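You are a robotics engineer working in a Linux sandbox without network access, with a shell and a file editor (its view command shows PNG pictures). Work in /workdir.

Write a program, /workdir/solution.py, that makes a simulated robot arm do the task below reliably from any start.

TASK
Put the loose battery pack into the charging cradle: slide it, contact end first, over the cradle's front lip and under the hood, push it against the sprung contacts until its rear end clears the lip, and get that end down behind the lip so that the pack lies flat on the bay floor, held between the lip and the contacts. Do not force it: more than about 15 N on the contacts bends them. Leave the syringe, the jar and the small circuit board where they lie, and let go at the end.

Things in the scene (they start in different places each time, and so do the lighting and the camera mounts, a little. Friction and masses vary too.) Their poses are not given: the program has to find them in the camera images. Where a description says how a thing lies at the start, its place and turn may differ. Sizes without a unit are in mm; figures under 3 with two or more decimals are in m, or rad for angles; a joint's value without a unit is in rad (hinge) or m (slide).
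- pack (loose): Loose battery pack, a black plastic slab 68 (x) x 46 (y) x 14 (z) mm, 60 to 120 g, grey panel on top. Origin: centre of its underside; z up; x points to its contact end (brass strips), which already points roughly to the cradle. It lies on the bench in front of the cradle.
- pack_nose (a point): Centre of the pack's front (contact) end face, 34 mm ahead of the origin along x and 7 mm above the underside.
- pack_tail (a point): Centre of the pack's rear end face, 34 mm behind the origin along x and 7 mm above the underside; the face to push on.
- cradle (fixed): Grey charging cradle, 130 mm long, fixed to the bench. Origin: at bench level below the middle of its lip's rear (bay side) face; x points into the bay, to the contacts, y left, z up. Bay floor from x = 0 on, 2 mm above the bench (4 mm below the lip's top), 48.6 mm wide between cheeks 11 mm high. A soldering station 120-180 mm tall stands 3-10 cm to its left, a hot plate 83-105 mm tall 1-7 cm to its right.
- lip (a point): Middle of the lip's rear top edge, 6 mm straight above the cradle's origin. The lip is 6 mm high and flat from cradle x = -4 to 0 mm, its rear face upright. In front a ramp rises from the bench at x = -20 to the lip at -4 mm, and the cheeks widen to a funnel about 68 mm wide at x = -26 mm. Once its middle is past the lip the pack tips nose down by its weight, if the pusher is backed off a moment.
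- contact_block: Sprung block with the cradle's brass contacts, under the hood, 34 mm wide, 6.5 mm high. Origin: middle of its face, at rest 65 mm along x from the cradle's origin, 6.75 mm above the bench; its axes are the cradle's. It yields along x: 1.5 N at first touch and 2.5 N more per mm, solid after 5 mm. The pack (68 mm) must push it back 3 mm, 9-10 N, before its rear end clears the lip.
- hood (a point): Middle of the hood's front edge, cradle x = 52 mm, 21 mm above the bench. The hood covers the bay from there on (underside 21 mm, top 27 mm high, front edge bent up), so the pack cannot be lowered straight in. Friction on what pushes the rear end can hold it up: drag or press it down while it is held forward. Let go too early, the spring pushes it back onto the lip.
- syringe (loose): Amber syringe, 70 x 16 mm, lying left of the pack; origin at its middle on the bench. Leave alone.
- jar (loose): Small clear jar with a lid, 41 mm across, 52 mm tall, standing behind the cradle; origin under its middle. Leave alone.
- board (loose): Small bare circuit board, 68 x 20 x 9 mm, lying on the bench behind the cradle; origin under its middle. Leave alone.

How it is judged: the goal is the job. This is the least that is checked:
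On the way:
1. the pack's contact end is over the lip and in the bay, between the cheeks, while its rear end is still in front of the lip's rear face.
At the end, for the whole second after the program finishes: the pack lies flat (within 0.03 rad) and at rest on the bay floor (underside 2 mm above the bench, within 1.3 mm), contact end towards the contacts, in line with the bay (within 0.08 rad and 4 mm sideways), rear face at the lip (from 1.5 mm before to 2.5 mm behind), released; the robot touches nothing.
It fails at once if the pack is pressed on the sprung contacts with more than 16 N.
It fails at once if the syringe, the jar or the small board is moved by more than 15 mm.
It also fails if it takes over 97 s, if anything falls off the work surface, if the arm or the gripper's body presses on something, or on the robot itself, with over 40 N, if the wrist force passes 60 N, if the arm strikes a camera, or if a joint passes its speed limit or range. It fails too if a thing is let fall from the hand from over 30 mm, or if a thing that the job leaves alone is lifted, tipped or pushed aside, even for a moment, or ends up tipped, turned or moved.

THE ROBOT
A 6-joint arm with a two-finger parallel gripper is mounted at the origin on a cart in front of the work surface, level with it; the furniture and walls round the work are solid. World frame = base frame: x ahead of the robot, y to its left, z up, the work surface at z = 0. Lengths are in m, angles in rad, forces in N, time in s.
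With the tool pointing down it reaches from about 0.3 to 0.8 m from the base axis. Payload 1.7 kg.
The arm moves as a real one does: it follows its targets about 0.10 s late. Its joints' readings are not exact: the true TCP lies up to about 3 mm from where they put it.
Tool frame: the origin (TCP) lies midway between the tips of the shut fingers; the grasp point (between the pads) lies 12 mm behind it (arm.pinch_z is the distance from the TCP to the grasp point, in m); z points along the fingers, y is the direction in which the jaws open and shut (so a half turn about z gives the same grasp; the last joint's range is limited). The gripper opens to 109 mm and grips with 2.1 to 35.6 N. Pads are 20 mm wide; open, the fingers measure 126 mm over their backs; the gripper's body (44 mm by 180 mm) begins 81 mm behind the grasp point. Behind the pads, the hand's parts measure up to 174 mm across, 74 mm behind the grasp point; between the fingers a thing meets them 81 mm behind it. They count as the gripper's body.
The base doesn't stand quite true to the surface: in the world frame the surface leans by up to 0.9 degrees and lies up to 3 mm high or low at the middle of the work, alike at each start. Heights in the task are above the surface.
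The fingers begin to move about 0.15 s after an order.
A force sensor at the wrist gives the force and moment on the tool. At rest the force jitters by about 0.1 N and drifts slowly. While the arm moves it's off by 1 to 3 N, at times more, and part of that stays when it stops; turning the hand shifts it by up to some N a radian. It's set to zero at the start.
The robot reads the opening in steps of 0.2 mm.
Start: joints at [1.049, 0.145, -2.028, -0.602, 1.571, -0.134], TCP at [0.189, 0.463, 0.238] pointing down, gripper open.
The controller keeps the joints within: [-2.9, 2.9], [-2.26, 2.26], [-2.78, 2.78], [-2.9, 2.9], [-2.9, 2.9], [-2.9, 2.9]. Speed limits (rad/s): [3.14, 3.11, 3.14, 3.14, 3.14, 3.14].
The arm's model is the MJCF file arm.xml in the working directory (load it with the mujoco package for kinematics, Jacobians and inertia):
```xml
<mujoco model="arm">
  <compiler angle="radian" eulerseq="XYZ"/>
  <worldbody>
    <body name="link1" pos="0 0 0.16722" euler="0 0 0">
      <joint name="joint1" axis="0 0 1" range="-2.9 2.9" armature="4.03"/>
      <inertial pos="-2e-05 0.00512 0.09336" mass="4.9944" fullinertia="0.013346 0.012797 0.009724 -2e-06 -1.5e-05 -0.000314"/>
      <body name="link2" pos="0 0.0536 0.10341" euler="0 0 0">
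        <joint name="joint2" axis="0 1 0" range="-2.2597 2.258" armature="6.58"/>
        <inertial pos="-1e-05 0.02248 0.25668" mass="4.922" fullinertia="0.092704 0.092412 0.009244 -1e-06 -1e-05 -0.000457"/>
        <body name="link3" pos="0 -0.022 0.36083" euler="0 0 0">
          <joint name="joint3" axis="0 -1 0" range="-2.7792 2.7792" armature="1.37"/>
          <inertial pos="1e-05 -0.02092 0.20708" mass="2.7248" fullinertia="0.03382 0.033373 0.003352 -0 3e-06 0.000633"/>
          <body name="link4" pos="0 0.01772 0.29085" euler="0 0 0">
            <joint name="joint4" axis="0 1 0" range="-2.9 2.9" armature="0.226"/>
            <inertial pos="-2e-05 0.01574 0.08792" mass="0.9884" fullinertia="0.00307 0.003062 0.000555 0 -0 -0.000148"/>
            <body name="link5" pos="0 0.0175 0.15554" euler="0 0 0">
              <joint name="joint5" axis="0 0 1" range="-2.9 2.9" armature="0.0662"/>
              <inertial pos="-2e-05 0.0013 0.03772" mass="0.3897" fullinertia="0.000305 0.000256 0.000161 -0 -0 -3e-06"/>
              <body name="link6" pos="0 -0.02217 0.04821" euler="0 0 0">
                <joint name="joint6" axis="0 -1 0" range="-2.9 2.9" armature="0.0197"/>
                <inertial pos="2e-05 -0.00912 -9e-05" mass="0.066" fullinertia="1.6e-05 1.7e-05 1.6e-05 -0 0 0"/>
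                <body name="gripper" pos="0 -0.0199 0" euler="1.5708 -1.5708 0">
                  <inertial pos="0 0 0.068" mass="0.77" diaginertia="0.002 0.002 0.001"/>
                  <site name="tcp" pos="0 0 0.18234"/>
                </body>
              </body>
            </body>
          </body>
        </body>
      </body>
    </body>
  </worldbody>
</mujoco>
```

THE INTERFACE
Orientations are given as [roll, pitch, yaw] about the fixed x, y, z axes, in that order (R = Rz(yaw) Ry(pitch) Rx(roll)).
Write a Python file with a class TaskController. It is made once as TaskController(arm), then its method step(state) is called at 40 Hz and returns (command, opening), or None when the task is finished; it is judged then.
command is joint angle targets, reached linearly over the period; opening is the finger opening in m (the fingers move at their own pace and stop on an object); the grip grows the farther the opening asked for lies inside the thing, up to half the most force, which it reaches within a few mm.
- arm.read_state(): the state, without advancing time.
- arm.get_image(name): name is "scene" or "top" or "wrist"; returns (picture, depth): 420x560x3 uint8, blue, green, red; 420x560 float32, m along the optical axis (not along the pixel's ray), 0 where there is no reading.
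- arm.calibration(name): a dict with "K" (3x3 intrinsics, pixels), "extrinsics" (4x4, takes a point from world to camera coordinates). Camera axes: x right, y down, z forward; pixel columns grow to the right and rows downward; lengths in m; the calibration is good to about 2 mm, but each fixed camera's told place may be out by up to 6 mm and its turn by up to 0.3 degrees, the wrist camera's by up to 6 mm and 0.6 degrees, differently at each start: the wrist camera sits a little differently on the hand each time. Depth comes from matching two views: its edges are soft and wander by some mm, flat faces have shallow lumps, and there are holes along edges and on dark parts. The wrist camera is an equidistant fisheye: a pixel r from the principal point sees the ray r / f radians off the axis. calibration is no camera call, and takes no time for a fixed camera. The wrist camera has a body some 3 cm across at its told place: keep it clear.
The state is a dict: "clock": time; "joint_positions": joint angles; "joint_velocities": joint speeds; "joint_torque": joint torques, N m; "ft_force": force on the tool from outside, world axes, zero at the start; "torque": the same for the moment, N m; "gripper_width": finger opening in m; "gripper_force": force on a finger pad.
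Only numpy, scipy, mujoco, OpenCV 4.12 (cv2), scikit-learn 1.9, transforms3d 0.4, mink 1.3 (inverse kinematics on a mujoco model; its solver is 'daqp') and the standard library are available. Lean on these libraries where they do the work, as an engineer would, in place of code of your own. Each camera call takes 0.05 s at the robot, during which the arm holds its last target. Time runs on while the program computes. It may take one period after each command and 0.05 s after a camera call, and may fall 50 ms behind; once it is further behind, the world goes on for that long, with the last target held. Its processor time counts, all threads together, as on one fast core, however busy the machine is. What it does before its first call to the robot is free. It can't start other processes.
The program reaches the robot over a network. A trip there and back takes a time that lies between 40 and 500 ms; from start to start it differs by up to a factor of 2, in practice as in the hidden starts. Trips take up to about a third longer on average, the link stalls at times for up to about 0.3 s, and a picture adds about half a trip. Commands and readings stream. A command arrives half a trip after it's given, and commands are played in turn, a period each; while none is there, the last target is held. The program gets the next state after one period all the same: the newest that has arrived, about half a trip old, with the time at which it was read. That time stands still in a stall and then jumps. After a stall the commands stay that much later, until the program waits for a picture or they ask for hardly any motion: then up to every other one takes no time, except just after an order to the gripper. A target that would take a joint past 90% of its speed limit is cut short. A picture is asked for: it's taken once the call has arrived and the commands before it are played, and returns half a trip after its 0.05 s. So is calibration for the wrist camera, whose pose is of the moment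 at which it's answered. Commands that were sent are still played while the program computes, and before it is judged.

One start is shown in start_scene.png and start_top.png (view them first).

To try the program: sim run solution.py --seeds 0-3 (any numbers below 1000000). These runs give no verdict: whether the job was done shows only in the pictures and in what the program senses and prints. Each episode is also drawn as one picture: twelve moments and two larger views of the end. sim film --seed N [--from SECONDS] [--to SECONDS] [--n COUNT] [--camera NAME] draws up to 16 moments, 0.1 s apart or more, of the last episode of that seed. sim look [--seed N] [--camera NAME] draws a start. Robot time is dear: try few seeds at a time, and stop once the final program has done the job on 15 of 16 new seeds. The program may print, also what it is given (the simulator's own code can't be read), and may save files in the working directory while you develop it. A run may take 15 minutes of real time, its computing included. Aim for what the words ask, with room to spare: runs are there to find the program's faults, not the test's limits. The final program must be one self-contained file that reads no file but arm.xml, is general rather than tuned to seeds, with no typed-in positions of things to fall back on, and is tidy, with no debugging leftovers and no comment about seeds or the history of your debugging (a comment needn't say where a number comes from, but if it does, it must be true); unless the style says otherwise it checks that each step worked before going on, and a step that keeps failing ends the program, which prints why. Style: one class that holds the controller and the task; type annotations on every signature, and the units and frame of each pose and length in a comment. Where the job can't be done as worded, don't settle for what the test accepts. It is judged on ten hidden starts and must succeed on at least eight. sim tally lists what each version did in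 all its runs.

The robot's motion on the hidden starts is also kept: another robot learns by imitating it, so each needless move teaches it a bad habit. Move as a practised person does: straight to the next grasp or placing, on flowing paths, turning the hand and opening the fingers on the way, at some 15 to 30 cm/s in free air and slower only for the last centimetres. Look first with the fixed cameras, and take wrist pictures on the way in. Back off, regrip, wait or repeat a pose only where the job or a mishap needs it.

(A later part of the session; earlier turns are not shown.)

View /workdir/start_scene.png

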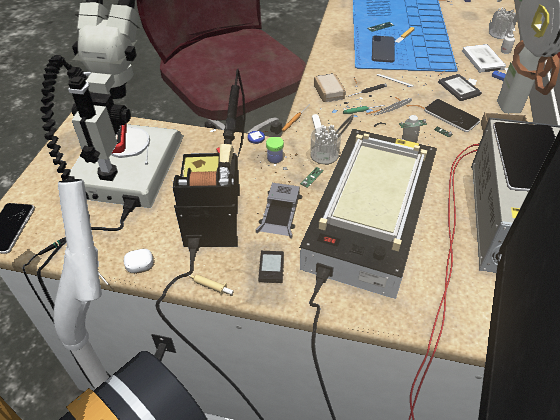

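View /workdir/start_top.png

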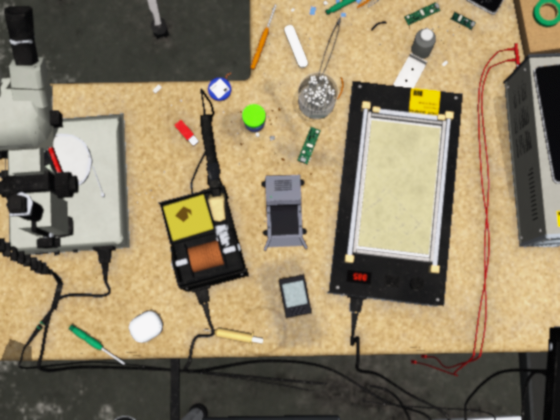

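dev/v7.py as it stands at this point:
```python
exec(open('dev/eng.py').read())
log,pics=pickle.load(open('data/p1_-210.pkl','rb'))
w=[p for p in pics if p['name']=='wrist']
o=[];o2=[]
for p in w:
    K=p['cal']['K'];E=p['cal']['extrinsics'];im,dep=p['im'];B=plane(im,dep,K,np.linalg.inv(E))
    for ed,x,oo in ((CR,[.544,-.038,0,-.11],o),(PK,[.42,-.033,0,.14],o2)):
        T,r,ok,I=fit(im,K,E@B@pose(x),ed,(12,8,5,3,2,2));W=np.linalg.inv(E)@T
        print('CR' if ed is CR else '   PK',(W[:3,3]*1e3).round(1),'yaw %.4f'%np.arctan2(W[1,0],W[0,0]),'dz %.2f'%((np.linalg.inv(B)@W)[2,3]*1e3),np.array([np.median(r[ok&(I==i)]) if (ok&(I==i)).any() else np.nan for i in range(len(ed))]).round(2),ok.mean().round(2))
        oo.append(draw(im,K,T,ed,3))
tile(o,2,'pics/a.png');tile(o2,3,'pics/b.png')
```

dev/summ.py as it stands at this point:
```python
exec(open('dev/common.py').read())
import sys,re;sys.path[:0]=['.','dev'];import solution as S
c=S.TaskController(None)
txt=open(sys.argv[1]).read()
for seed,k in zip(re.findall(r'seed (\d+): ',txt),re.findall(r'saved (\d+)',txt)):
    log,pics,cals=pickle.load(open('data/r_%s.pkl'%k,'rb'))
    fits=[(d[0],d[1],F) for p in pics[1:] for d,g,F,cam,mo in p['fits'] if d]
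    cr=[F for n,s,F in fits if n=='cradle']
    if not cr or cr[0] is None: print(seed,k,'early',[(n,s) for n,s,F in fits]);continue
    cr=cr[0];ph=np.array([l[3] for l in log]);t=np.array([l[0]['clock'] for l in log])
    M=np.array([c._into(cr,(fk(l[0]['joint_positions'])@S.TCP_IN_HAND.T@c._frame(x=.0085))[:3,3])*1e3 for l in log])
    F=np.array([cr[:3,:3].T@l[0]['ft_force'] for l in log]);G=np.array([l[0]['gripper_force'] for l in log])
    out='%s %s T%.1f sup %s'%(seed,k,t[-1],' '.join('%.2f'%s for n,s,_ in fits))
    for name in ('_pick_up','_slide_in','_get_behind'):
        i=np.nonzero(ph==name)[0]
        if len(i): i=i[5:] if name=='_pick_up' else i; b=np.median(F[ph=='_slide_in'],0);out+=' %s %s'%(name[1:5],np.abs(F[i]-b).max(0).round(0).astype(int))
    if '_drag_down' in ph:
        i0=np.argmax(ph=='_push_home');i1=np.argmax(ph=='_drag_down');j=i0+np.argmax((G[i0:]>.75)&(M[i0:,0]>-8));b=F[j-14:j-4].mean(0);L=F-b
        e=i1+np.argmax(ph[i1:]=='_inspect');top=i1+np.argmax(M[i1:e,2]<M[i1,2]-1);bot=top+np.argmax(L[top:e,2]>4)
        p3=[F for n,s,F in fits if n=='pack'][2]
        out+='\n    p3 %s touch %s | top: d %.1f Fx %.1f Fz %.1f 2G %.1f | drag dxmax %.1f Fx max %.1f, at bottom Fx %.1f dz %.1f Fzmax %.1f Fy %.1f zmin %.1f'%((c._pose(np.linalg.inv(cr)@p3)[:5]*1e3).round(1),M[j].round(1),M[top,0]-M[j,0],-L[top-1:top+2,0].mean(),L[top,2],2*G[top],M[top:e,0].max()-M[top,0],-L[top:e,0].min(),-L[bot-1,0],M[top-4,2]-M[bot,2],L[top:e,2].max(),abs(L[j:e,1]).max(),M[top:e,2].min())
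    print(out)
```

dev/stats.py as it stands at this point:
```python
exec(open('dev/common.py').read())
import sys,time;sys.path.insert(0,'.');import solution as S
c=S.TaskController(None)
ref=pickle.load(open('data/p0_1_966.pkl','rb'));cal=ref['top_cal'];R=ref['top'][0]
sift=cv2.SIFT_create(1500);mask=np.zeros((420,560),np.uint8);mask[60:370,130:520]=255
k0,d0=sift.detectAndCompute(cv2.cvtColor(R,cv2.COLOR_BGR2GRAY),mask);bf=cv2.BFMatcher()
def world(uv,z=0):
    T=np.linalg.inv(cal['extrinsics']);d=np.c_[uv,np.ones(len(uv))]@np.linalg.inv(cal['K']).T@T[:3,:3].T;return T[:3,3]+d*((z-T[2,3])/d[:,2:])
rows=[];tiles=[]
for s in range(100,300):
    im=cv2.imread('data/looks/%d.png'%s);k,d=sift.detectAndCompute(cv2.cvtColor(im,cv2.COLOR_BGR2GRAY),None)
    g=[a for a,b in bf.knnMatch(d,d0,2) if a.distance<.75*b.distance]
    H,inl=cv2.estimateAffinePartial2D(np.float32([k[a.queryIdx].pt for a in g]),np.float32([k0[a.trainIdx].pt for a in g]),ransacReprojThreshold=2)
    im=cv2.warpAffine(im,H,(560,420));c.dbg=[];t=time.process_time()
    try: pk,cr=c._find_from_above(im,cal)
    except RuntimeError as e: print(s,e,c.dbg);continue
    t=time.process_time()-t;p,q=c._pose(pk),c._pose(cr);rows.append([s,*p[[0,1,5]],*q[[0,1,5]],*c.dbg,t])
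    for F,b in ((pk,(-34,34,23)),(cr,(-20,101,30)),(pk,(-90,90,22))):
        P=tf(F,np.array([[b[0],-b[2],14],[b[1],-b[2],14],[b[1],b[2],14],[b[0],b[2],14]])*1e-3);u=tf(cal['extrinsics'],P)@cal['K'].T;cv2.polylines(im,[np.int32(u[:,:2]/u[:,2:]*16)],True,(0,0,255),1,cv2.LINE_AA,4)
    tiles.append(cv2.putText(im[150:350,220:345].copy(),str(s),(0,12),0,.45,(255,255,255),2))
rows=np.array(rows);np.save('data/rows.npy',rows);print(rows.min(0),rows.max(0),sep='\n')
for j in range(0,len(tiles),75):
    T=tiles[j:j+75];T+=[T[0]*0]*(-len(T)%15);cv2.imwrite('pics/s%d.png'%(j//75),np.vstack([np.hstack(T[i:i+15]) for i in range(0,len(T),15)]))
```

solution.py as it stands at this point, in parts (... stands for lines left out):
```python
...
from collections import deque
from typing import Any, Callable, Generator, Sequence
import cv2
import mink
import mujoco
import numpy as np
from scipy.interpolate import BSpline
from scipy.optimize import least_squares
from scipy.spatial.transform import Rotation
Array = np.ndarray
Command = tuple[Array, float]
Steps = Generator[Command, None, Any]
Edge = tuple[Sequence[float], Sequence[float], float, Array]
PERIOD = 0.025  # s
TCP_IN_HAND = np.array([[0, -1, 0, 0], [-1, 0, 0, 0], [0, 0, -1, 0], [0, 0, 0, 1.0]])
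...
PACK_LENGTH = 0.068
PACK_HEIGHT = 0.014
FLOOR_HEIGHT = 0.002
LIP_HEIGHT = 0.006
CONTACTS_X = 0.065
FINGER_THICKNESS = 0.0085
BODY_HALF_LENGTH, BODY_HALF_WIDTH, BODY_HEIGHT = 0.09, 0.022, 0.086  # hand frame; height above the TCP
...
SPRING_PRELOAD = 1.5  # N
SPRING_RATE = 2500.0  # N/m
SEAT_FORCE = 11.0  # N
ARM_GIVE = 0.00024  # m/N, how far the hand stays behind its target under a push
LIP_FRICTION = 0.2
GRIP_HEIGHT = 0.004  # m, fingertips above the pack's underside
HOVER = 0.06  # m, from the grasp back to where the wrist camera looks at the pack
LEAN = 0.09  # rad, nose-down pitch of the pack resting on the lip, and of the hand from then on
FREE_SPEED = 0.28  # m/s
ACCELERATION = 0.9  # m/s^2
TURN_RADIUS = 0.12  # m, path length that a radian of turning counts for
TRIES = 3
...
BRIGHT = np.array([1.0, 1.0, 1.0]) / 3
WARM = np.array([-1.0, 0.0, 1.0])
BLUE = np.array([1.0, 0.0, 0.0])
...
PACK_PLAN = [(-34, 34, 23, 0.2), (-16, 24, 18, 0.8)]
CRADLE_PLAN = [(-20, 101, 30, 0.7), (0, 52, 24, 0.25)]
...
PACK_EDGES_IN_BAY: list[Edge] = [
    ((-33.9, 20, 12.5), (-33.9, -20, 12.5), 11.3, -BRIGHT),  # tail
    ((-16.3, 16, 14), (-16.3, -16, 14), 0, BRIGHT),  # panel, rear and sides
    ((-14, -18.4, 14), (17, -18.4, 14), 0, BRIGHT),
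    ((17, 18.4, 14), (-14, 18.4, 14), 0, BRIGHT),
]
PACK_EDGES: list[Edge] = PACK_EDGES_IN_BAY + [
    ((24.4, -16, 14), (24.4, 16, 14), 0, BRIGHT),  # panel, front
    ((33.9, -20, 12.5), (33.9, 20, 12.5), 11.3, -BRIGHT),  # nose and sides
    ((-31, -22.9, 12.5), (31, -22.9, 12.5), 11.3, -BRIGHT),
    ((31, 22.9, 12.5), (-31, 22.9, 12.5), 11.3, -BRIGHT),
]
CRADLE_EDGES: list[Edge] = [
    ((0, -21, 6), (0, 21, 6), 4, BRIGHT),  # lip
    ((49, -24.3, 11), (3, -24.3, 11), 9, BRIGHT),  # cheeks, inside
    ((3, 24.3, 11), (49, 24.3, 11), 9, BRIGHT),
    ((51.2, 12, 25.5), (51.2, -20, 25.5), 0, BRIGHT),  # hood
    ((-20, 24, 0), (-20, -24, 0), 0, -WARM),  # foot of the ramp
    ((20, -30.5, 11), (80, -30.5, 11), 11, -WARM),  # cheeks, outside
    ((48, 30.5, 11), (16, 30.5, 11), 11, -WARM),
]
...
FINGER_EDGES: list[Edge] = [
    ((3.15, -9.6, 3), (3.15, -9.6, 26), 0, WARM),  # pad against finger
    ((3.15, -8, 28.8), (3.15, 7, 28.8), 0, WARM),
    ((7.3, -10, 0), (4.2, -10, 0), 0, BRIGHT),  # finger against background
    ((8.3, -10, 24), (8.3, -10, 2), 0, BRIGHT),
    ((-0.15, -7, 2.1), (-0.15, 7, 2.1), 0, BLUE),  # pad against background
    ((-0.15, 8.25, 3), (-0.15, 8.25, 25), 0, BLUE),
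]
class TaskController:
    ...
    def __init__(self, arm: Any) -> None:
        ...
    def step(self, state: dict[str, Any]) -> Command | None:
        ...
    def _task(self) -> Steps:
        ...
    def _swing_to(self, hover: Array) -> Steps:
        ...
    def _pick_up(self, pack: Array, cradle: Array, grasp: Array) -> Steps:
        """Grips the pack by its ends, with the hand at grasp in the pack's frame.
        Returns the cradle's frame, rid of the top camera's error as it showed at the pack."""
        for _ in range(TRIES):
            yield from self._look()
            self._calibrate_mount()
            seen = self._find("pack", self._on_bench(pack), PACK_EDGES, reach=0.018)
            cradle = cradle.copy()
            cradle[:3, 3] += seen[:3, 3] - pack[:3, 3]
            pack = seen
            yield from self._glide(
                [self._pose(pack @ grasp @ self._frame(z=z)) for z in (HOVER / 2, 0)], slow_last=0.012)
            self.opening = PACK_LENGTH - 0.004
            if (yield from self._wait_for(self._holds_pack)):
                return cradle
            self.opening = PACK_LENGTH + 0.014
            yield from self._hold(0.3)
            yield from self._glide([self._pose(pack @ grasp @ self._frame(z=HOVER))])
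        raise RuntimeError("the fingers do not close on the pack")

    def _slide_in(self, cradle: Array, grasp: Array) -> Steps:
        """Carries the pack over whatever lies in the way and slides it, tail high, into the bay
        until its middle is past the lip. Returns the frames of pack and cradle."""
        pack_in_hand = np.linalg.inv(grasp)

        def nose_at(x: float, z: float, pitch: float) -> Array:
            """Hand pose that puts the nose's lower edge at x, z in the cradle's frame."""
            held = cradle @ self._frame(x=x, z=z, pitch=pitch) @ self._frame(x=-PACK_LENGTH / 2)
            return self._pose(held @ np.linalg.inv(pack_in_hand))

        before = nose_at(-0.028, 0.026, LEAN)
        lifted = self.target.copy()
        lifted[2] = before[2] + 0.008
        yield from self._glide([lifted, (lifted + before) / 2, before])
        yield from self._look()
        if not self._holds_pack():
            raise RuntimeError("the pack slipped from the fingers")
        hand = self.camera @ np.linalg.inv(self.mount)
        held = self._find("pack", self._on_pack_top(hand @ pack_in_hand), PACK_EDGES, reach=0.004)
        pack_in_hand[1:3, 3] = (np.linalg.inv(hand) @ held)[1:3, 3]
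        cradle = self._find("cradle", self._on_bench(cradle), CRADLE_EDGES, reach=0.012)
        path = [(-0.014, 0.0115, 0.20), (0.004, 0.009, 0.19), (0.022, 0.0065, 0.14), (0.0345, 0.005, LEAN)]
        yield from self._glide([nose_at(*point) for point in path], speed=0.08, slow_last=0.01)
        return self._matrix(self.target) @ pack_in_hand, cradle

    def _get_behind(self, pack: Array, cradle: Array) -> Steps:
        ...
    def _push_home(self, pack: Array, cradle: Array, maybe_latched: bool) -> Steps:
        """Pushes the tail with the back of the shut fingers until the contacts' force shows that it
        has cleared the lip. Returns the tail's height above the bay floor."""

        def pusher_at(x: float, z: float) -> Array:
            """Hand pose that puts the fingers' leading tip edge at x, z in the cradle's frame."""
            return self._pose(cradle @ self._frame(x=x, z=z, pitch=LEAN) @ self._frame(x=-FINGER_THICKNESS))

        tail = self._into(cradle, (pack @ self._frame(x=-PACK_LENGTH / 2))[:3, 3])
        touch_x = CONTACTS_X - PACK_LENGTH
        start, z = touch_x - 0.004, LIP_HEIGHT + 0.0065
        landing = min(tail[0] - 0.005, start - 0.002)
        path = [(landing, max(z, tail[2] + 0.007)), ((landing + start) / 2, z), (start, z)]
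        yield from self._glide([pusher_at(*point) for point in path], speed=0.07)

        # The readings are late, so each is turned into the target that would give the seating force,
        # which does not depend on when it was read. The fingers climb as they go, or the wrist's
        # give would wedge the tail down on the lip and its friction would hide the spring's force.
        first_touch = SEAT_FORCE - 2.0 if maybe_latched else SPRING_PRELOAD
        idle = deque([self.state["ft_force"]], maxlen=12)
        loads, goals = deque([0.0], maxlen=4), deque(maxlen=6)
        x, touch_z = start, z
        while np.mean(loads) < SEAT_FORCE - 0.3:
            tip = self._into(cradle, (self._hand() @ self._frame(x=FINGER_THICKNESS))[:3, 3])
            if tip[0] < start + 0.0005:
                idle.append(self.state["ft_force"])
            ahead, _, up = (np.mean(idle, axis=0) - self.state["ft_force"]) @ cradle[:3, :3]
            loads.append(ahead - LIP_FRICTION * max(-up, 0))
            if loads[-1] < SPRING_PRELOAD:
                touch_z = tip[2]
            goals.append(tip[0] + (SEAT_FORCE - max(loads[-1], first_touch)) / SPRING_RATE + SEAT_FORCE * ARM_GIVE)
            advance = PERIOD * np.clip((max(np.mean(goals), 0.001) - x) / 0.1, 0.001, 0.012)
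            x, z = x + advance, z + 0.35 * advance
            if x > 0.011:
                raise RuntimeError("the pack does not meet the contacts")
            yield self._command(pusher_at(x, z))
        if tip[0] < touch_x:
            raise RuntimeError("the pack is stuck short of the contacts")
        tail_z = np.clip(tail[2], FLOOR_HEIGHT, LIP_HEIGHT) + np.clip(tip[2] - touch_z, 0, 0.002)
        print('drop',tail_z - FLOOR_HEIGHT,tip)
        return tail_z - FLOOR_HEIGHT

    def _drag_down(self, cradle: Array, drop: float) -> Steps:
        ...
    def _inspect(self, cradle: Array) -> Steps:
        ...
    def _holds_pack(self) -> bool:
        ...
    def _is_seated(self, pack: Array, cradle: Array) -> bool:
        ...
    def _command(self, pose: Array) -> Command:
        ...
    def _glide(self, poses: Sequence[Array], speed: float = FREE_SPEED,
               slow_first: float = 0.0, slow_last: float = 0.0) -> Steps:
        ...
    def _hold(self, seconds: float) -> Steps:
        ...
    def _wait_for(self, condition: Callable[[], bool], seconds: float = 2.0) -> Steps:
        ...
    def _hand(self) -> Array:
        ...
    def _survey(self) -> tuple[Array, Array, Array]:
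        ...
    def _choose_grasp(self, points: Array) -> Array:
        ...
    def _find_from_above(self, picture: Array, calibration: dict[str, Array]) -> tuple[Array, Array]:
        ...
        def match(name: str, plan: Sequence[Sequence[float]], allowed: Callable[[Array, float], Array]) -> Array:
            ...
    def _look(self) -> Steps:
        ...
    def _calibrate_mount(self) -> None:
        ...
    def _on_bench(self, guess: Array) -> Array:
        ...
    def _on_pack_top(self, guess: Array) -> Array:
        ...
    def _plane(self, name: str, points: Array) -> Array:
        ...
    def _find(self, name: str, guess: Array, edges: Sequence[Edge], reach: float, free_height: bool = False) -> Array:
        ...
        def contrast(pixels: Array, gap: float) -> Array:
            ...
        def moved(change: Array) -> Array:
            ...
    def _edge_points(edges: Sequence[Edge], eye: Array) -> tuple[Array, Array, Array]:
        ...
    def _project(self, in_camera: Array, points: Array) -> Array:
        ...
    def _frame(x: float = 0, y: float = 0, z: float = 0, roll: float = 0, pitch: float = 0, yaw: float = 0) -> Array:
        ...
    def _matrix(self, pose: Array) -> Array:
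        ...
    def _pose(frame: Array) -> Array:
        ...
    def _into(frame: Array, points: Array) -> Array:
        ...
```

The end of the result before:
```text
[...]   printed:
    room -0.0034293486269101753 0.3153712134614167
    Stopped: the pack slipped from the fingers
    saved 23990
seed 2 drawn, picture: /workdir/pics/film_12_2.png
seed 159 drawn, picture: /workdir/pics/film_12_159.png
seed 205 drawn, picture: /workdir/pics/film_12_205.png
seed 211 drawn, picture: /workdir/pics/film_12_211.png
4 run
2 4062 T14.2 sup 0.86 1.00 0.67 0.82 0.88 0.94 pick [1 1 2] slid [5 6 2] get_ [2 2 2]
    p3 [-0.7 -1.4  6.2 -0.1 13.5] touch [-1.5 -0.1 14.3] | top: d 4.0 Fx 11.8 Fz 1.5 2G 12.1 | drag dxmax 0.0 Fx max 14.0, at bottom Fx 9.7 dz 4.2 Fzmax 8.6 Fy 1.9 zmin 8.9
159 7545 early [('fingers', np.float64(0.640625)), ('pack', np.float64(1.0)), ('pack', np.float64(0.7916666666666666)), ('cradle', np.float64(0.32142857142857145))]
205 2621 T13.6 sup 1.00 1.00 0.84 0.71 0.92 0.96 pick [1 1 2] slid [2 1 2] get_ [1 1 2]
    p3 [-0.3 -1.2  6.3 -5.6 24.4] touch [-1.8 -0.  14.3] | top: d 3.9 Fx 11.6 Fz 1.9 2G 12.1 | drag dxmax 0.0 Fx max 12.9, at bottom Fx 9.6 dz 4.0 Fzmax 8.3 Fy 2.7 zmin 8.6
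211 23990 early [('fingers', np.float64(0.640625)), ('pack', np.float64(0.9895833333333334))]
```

```bash
cd /workdir; python dev/show.py 7545; cp pics/a.png pics/a1.png; python dev/show.py 4062; cp pics/a.png pics/a2.png; cp pics/b.png pics/b2.png;  python dev/show.py 23990; grep "sup " /tmp/o; sim film --seed 211 --from 4.5 --to 8 --n 12 --camera wrist
```

View /workdir/pics/a1.png

View /workdir/pics/a.png

View /workdir/pics/b.png

View /workdir/pics/film_12_211.png

View /workdir/pics/a2.png

```text
settle [ 1.7445 -0.8399  1.1245]
settle [0.6332 1.2176 0.9295]
[('_swing_to', 0.0), ('_pick_up', 3.78), ('_slide_in', 5.42), ('', 6.51)]
settle [ 1.4692 -0.4503  1.1596]
settle [ 0.3028 -0.3356  1.2043]
settle [0.7086 0.6033 0.2865]
settle [0.2387 0.5329 0.6579]
[('_swing_to', 0.0), ('_pick_up', 4.03), ('_slide_in', 5.86), ('_get_behind', 8.49), ('_push_home', 9.75), ('_drag_down', 12.82), ('_inspect', 14.12), ('', 14.17)]
settle [1.5125 0.0049 1.2845]
settle [-0.6596  1.7296  0.3364]
[('_swing_to', 0.0), ('_pick_up', 3.98), ('_slide_in', 6.05), ('', 7.22)]
    4.42 fingers sup 0.86 change [-2.1  5.  -5.7 -0.8] pose [425.8  -8.7  64.3  -0.8  -2.7 114.1] cpu 0.037
    4.42 pack    sup 1.00 change [-4.4 -0.2  9. ] pose [ 4.226e+02 -1.380e+01  3.000e-01 -4.800e+00  1.000e+00  1.290e+02] cpu 0.019
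    7.30 pack    sup 0.67 change [-0.5 -0.   1.8] pose [ 536.7  -49.8   29.9    2.9   88.4 -117. ] cpu 0.008
    7.30 cradle  sup 0.82 change [-3.9 -1.3 37. ] pose [594.4 -57.7  -1.7  -3.8   5.4 -83. ] cpu 0.012
    10.16 pack    sup 0.88 change [-2.2 -1.4 -4.5] pose [593.7 -59.1   4.5  -3.9  18.9 -87.5] cpu 0.012
    14.53 pack    sup 0.94 change [0.5 1.3 2.7] pose [ 6.289e+02 -5.920e+01  2.000e-01 -2.000e-01  6.800e+00 -8.030e+01] cpu 0.008
    4.08 fingers sup 0.64 change [ 2.9 -2.8 -2.5 -4.5] pose [417.1   3.1  59.1 348.2  -1.1 117.9] cpu 0.041
    4.08 pack    sup 1.00 change [ 8.6  0.8 26.5] pose [417.5  33.8  -1.1  -7.7  -4.3 146.5] cpu 0.016
    6.74 pack    sup 0.79 change [-0.   0.6  4.7] pose [471.6 -54.3  28.7   0.6  89.8   7.3] cpu 0.008
    4.51 fingers sup 1.00 change [ 1.9 -4.1 -5.9  1.4] pose [469.1 -52.5  66.8  -0.8  -2.5  55.6] cpu 0.040
    4.51 pack    sup 1.00 change [ 3.2 -1.   4.1] pose [ 4.692e+02 -4.980e+01  1.000e-01 -3.400e+00 -7.000e-01  6.410e+01] cpu 0.016
    7.17 pack    sup 0.84 change [-0.   1.1  0.7] pose [550.9 -70.1  29.7  -2.   85.7 120.5] cpu 0.008
    7.17 cradle  sup 0.71 change [-2.5  2.1 -2.2] pose [609.3 -61.9  -1.3  -3.8   3.  117.8] cpu 0.012
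    9.85 pack    sup 0.92 change [-1.7 -1.1  4.1] pose [609.2 -63.1   5.   -9.4  27.4 121.8] cpu 0.008
    13.87 pack    sup 0.96 change [0.6 0.6 1.5] pose [ 6.437e+02 -5.720e+01  6.000e-01  1.000e-01 -1.100e+00  1.193e+02] cpu 0.008
    4.57 fingers sup 0.64 change [-0.2 -1.8 -5.5 -0.5] pose [ 4.226e+02 -1.480e+01  6.380e+01  3.138e+02 -1.000e-01  2.363e+02] cpu 0.038
    4.57 pack    sup 0.99 change [  3.8   3.  -49.4] pose [418.   14.9  -0.6  -3.8  -0.9 190.6] cpu 0.016
picture: /workdir/pics/part_1_211.png
```

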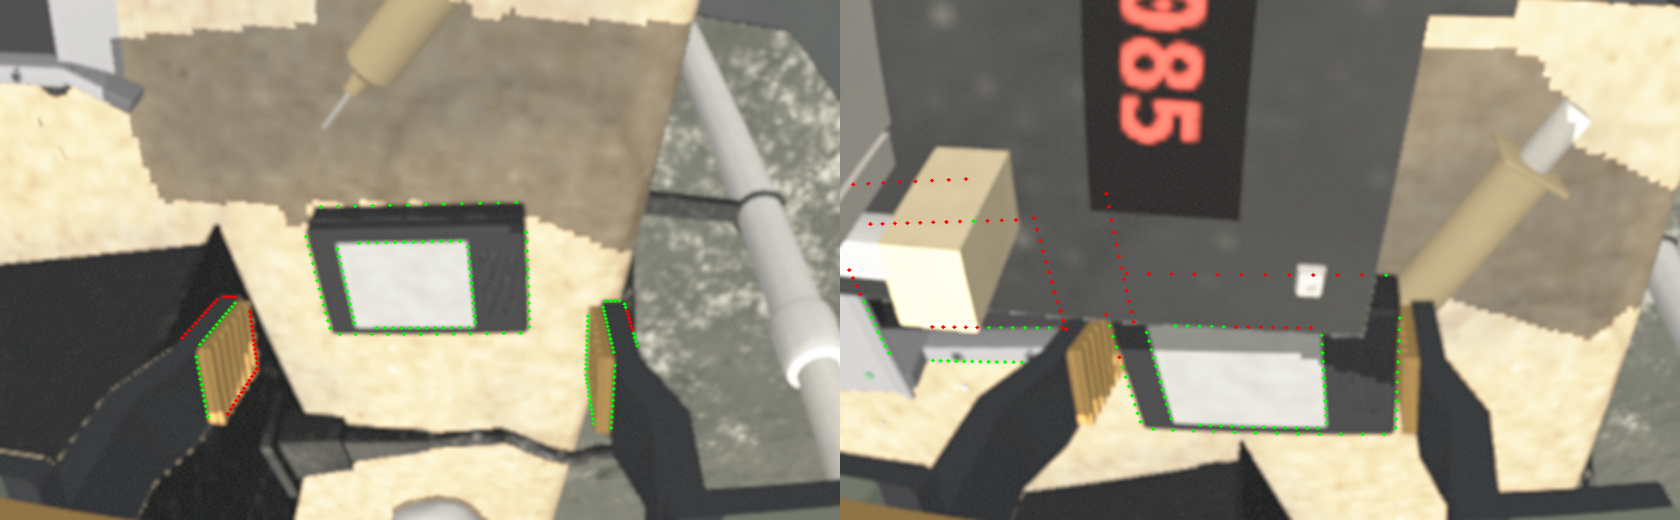

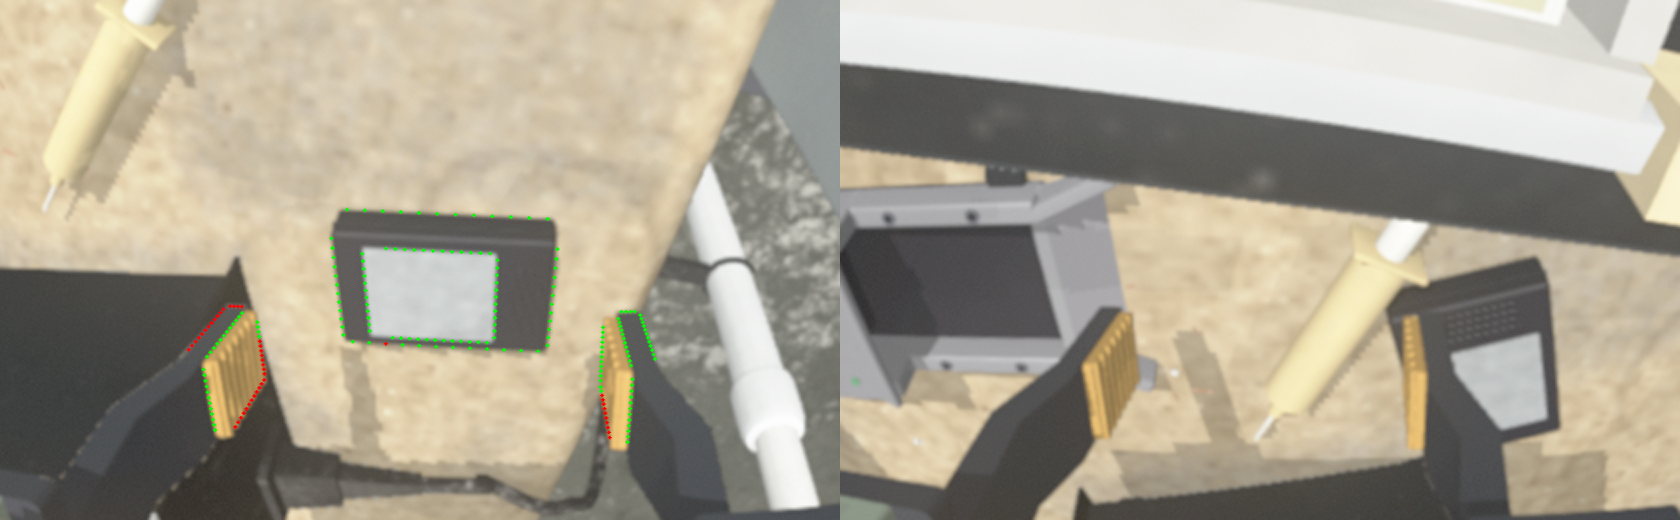

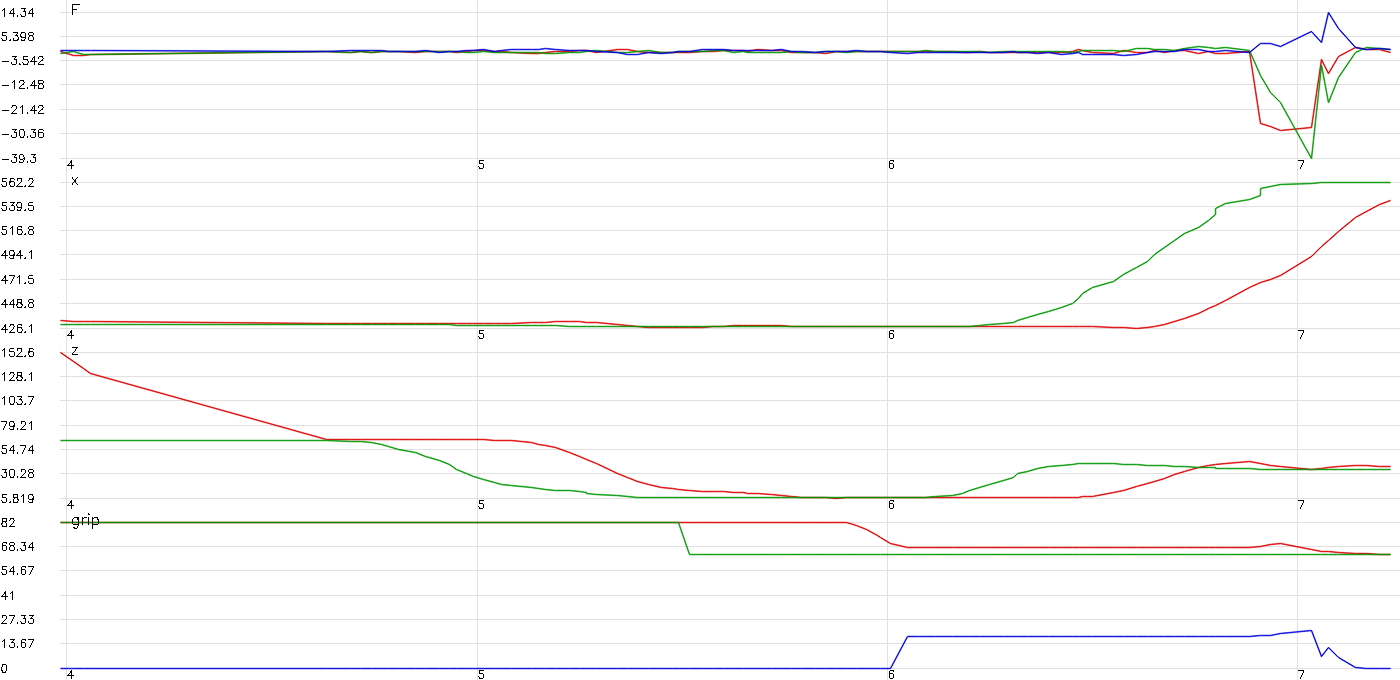

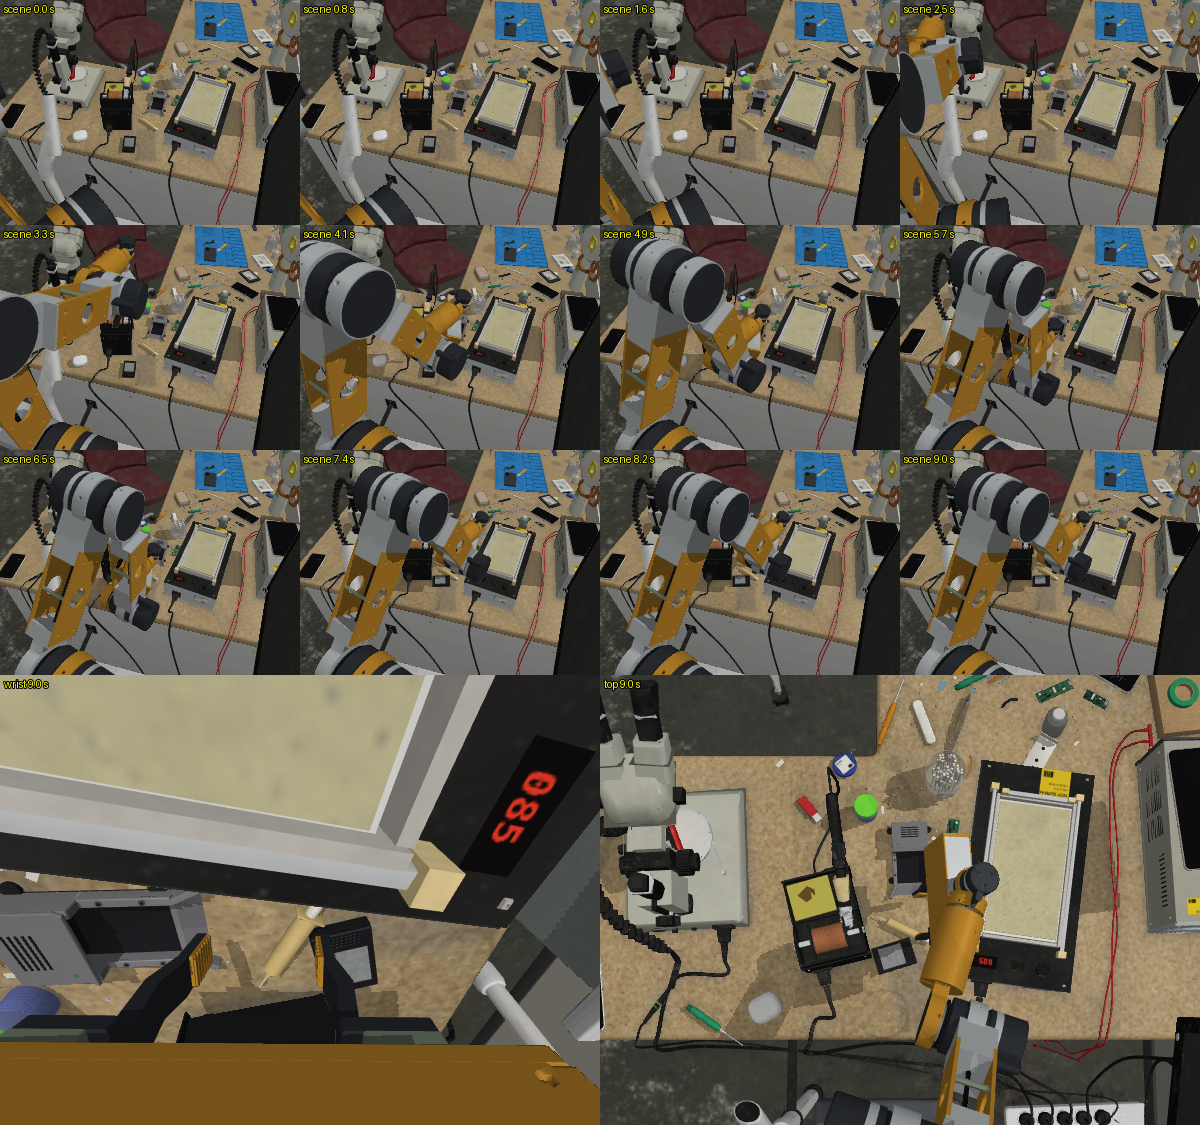

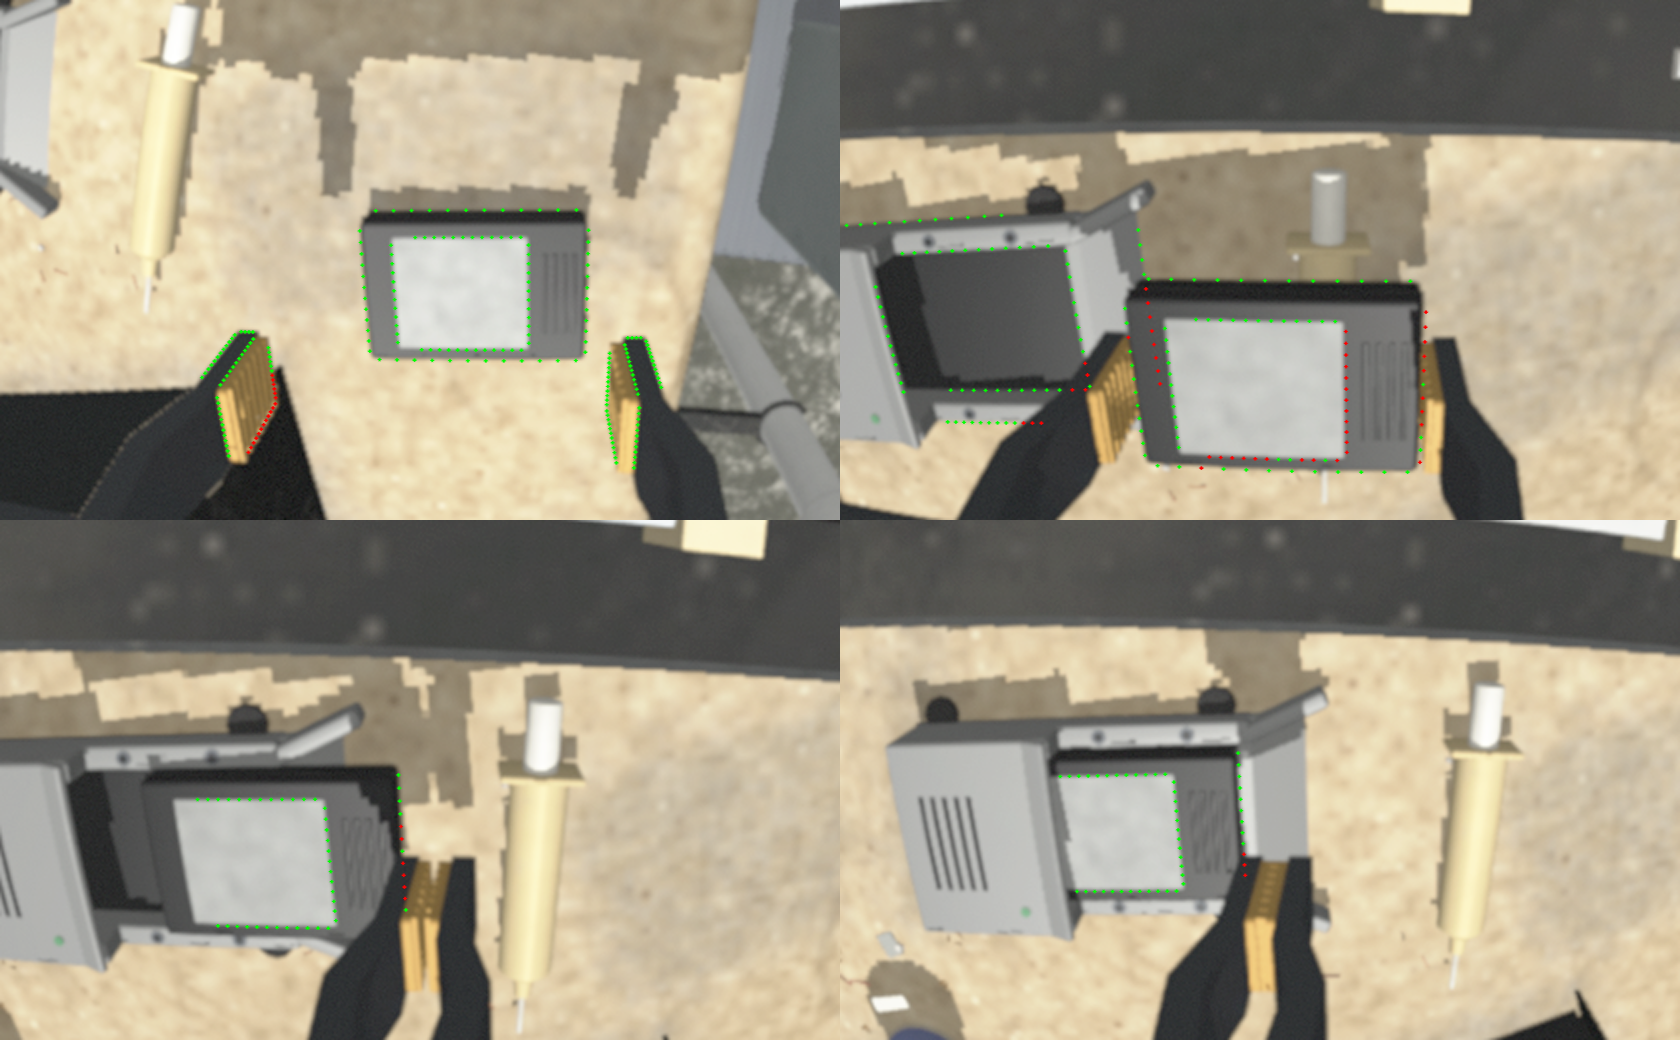

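```bash
cd /workdir; cat > dev/v11.py <<'E'
exec(open('dev/eng.py').read())
import sys;sys.path[:0]=['.','dev'];import solution as S
c=S.TaskController(None)
H=np.full((500,500),-.1);allP=[]
for f in glob.glob('data/r_*.pkl'):
    log,pics,cals=pickle.load(open(f,'rb'));K=cals['wrist']['K'];c.intrinsics=K
    for p in pics[1:]:
        if not p['fits']: continue
        cam,mo=p['fits'][-1][3:5];im,dep=p['im'];Pc=rays(UV,K)*dep[...,None];Ph=tf(mo,Pc)
        g=np.hypot(*np.gradient(dep));ok=(dep>0)&(cv2.dilate(g,np.ones((3,3)))<.004)&~((abs(Ph[...,1])<.03)&(Ph[...,2]>-.015))
        allP.append(tf(cam,Pc[ok]))
        c.camera=cam;c.picture=cv2.GaussianBlur(im.astype(np.float32),(0,0),.7)
        for d,g,F,_,_ in p['fits']:
            if F is None or d[0]=='fingers': continue
            e=S.CRADLE_EDGES if d[0]=='cradle' else S.PACK_EDGES if len(d[3])>60 else S.PACK_EDGES_IN_BAY
            G=c._find(d[0],F,e,.003,True);print(f[7:-4],d[0],len(e),'sup %.2f -> %.2f'%(d[1],c.dbg[1]),(c.dbg[2]*1e3).round(1))
P=np.vstack(allP);r=((.8-P[:,0])/.001).astype(int);cc=((.25-P[:,1])/.001).astype(int);ok=(r>=0)&(r<500)&(cc>=0)&(cc<500);np.maximum.at(H,(r[ok],cc[ok]),P[ok,2])
h=cv2.applyColorMap(np.clip((H+.01)/.17*255,0,255).astype(np.uint8),cv2.COLORMAP_TURBO);h=cv2.resize(h,None,fx=2,fy=2,interpolation=0)
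for x in np.arange(.35,.8,.05): cv2.line(h,(0,int((.8-x)*2000)),(1000,int((.8-x)*2000)),(150,)*3); cv2.putText(h,'%.2f'%x,(2,int((.8-x)*2000)),0,.5,(255,255,255))
for y in np.arange(-.2,.25,.05): cv2.line(h,(int((.25-y)*2000),0),(int((.25-y)*2000),1000),(150,)*3);cv2.putText(h,'%.2f'%y,(int((.25-y)*2000),995),0,.5,(255,255,255))
for z in np.arange(0,.16,.02):
    col=cv2.applyColorMap(np.array([[int((z+.01)/.17*255)]],np.uint8),cv2.COLORMAP_TURBO)[0,0].tolist(); cv2.putText(h,'%.2f'%z,(60,300-int(z*1000)),0,.5,col,2)
cv2.imwrite('pics/a.png',h)
E
python dev/v11.py
```

View /workdir/pics/a.png

```text
23990 pack 8 sup 0.99 -> 0.99 [ 0.1  0.4  1.3 -0.5]
7545 pack 8 sup 1.00 -> 1.00 [ 0.3  1.   0.5 -1.2]
7545 pack 8 sup 0.79 -> 0.81 [ 0.2  1.7 -0.8 -1.3]
2107 pack 8 sup 1.00 -> 1.00 [ 0.1  0.5 -1.2 -1.2]
2107 pack 8 sup 1.00 -> 1.00 [ 0.1  0.6 -1.3 -1.1]
2107 cradle 7 sup 0.82 -> 0.82 [-0.1 -0.1  0.4  0.3]
2107 pack 4 sup 0.90 -> 0.90 [ 0.4  0.6 -3.1 -1.3]
2107 pack 4 sup 0.96 -> 0.96 [ 0.3  0.8 -1.6 -1.9]
2621 pack 8 sup 1.00 -> 1.00 [ 0.2  0.6 -2.4 -1.7]
2621 pack 8 sup 0.84 -> 1.00 [ 0.1  0.8 -1.3 -1.7]
2621 cradle 7 sup 0.71 -> 0.73 [ 0.4  0.4 -0.3 -1.1]
2621 pack 4 sup 0.92 -> 0.94 [ 0.4  0.7 -3.4 -1.7]
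2621 pack 4 sup 0.96 -> 0.96 [ 0.5  1.  -4.  -2.8]
4062 pack 8 sup 1.00 -> 1.00 [ 0.2  0.7  0.6 -1.9]
4062 pack 8 sup 0.67 -> 0.96 [ 0.6  0.9 -1.7 -2. ]
4062 cradle 7 sup 0.82 -> 0.81 [ 0.2  0.2 -1.  -0.5]
4062 pack 4 sup 0.88 -> 0.85 [ 0.5  1.2 -2.7 -2.9]
4062 pack 4 sup 0.94 -> 0.90 [ 0.5  1.2 -3.6 -3.4]
```

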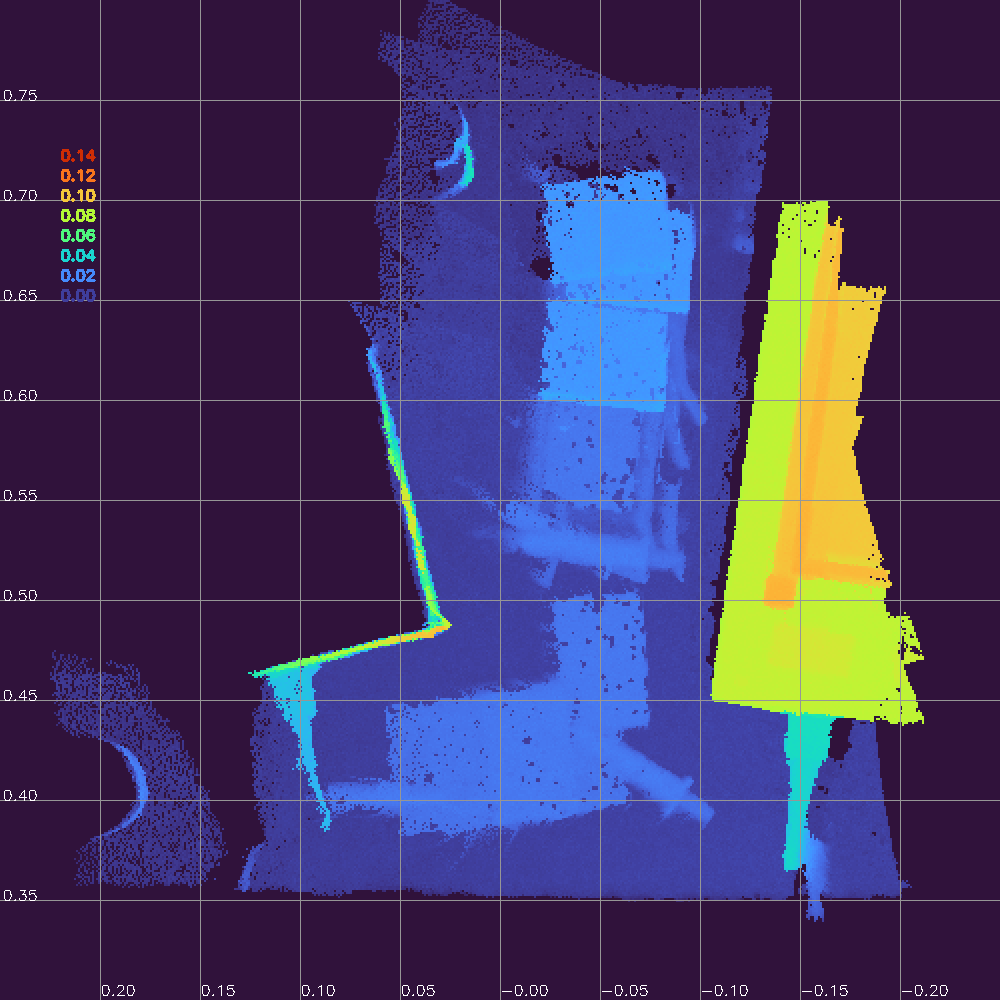

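```bash
cd /workdir; python - <<'E'
s=open('solution.py').read()
def rep(a,b):
    global s
    assert s.count(a)==1,a
    s=s.replace(a,b)
def between(a,b,new):
    global s
    i=s.index(a);j=s.index(b,i);s=s[:i]+new+s[j:]
between("        before = nose_at(-0.028","        yield from self._look()\n        if not self._holds",'''        # The hand stands upright for the look, so that the hot plate does not hide the cradle, and it
        # makes any move to the right first, so that the pack goes round the soldering station's corner.
        lean = self._pose(grasp)[3]
        before = nose_at(-0.028, 0.026, LEAN) + lean * np.array([0, 0, 0.035, -1, 0, 0])
        lifted = self.target.copy()
        lifted[2] = before[2] + 0.008
        aside = 0.7 * lifted + 0.3 * before
        if before[1] < lifted[1]:
            aside[[0, 1, 5]] = lifted[0] + 0.01, before[1], before[5]
        yield from self._glide([lifted, aside, before])
''')
rep("path = [(-0.014, 0.0115, 0.20), (0.004, 0.009, 0.19), (0.022, 0.0065, 0.14), (0.0345, 0.005, LEAN)]",
"""path = [(-0.024, 0.02, 0.15), (-0.013, 0.0115, 0.2), (0.004, 0.009, 0.19), (0.022, 0.0065, 0.14),
                (0.035, 0.005, LEAN)]""")
rep("(landing, max(z, tail[2] + 0.007))","(landing, tail[2] + 0.007)")
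open('solution.py','w').write(s)
E
cat > dev/clear.py <<'E'
exec(open('dev/common.py').read())
import sys,io,contextlib;sys.path[:0]=['.','dev'];import solution as S
rows=np.load('data/rows.npy')
ST=np.array([[.488,.027],[.62,.063],[.595,.17],[.46,.135]]);HP=np.array([[.45,-.106],[.42,-.3],[.8,-.35],[.8,-.155]]);HF=np.array([[.496,-.131],[.47,-.3],[.8,-.35],[.8,-.175]])
def dist(P,poly,h):
    a=poly;b=np.roll(poly,-1,0);e=b-a;r=P[:,None,:2]-a;u=np.clip((r*e).sum(-1)/(e*e).sum(-1),0,1);d=np.linalg.norm(r-u[...,None]*e,axis=-1).min(1)
    cr=e[:,0]*r[...,1]-e[:,1]*r[...,0];ins=(cr>0).all(1)|(cr<0).all(1);d=np.where(ins,-d,d);dz=P[:,2]-h
    return np.where((d>0)&(dz>0),np.hypot(d,dz),np.maximum(d,dz)).min()
def boxp(x,y,zs,n=19): return np.array([[a,b,z] for a in np.linspace(-x,x,n) for b in (-y,0,y) for z in zs])
BODY=boxp(.09,.022,[.086,.11,.13],37);PACK=boxp(.034,.023,[0,.014],15);FING=np.vstack([boxp(.05,.01,[0,.03],5),boxp(.06,.01,[.055],5)])
g=np.stack(np.meshgrid(np.arange(.44,.64,.0017),np.arange(0,.2,.0017)),-1).reshape(-1,2)
TALL=np.array([[*p,.14] for p in g if cv2.pointPolygonTest(ST.astype(np.float32),tuple(map(float,p)),True)>-.002])
res=[]
for r in rows:
    c=S.TaskController(None);pack=c._frame(r[1]+.004,r[2]-.008,yaw=r[3]);cr=c._frame(r[4]+.004,r[5]-.008,yaw=r[6])
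    with contextlib.redirect_stdout(io.StringIO()): grasp=c._choose_grasp(c._into(pack,TALL))
    c.tall=TALL
    T=[];ph=['swing']
    def cmd(p): c.target=p;T.append((ph[0],p.copy()));return None
    def look(): ph[0]+='+';return;yield
    def ok(*a,**k): return True;yield
    c._command=cmd;c._look=lambda:(setattr(c,'camera',c._frame(*c.target)),look())[1];c._wait_for=ok;c._calibrate_mount=lambda:None;c._find=lambda n,g,*a,**k:g;c._on_bench=c._on_pack_top=lambda g:g;c._holds_pack=lambda:True
    c.target=np.array([.189,.463,.238,0,0,2.754])
    def run(g):
        try:
            while 1: next(g)
        except StopIteration as e: return e.value
    run(c._swing_to(c._pose(pack@grasp@c._frame(z=S.HOVER))));run(c._pick_up(pack,cr,grasp));ph[0]='carry';pk,_=run(c._slide_in(cr,grasp));ph[0]='behind';run(c._get_behind(pk,cr))
    ph[0]='push';cmd(c._pose(cr@c._frame(x=-.046,z=.016,pitch=.09)));cmd(c._pose(cr@c._frame(x=-.008,z=.009,pitch=.09)))
    best={}
    for n,p in T:
        H=c._frame(*p);P=tf(H,np.vstack([BODY,FING]))
        if n.startswith('carry'): P=np.vstack([P,tf(H@np.linalg.inv(grasp),PACK)])
        cam=tf(H,[[-.023,-.084,.162]])
        for k,d in (('st',min(dist(P,ST,.15),dist(cam,ST,.18)-.02)),('hp',min(dist(P,HP,.083),dist(P,HF,.105))),('cam',dist(cam,HF,.105)-.02)):
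            if d<best.get(k,(9,))[0]:best[k]=(d,n)
    res.append((int(r[0]),c._pose(grasp)[3],best))
for k in ('st','hp','cam'):
    print(k,[(s,round(float(l),2),round(float(b[k][0]*1e3),1),b[k][1]) for s,l,b in sorted(res,key=lambda r:r[2][k][0])[:14]])
print('leans',[(s,round(float(l),2)) for s,l,b in res if l>1e-3])
E
python dev/clear.py
```

```text
st [(159, 0.35, 1.5, 'swing+'), (268, 0.35, 2.4, 'swing+'), (162, 0.0, 8.4, 'carry'), (290, 0.16, 8.6, 'swing+'), (145, 0.01, 9.0, 'swing+'), (297, 0.1, 9.1, 'swing+'), (272, 0.14, 9.2, 'swing+'), (107, 0.01, 9.3, 'swing+'), (282, 0.28, 9.6, 'swing+'), (211, 0.35, 10.0, 'swing+'), (276, 0.0, 11.5, 'swing'), (278, 0.0, 11.8, 'swing'), (293, 0.0, 12.1, 'carry+'), (166, 0.0, 12.3, 'carry+')]
hp [(159, 0.35, 4.7, 'carry+'), (141, 0.0, 12.7, 'carry'), (168, 0.0, 13.7, 'carry'), (230, 0.0, 13.8, 'carry'), (205, 0.0, 14.0, 'carry'), (143, 0.0, 14.7, 'carry'), (152, 0.0, 14.9, 'carry'), (269, 0.0, 15.4, 'carry'), (165, 0.0, 15.5, 'carry'), (214, 0.0, 15.6, 'carry'), (155, 0.0, 16.1, 'carry'), (291, 0.0, 16.5, 'swing+'), (126, 0.0, 16.8, 'carry'), (255, 0.0, 16.8, 'carry')]
cam [(159, 0.35, 14.8, 'carry+'), (268, 0.35, 14.8, 'carry+'), (211, 0.35, 15.2, 'carry+'), (282, 0.28, 23.4, 'carry+'), (290, 0.16, 36.5, 'carry+'), (272, 0.14, 39.8, 'carry+'), (297, 0.1, 42.4, 'carry+'), (182, 0.0, 43.0, 'swing+'), (296, 0.0, 43.6, 'swing+'), (274, 0.0, 44.7, 'swing+'), (263, 0.0, 45.0, 'swing+'), (262, 0.0, 45.1, 'swing+'), (149, 0.0, 46.6, 'swing+'), (191, 0.0, 47.0, 'swing+')]
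leans [(107, 0.01), (145, 0.01), (159, 0.35), (211, 0.35), (268, 0.35), (272, 0.14), (282, 0.28), (290, 0.16), (297, 0.1)]
```

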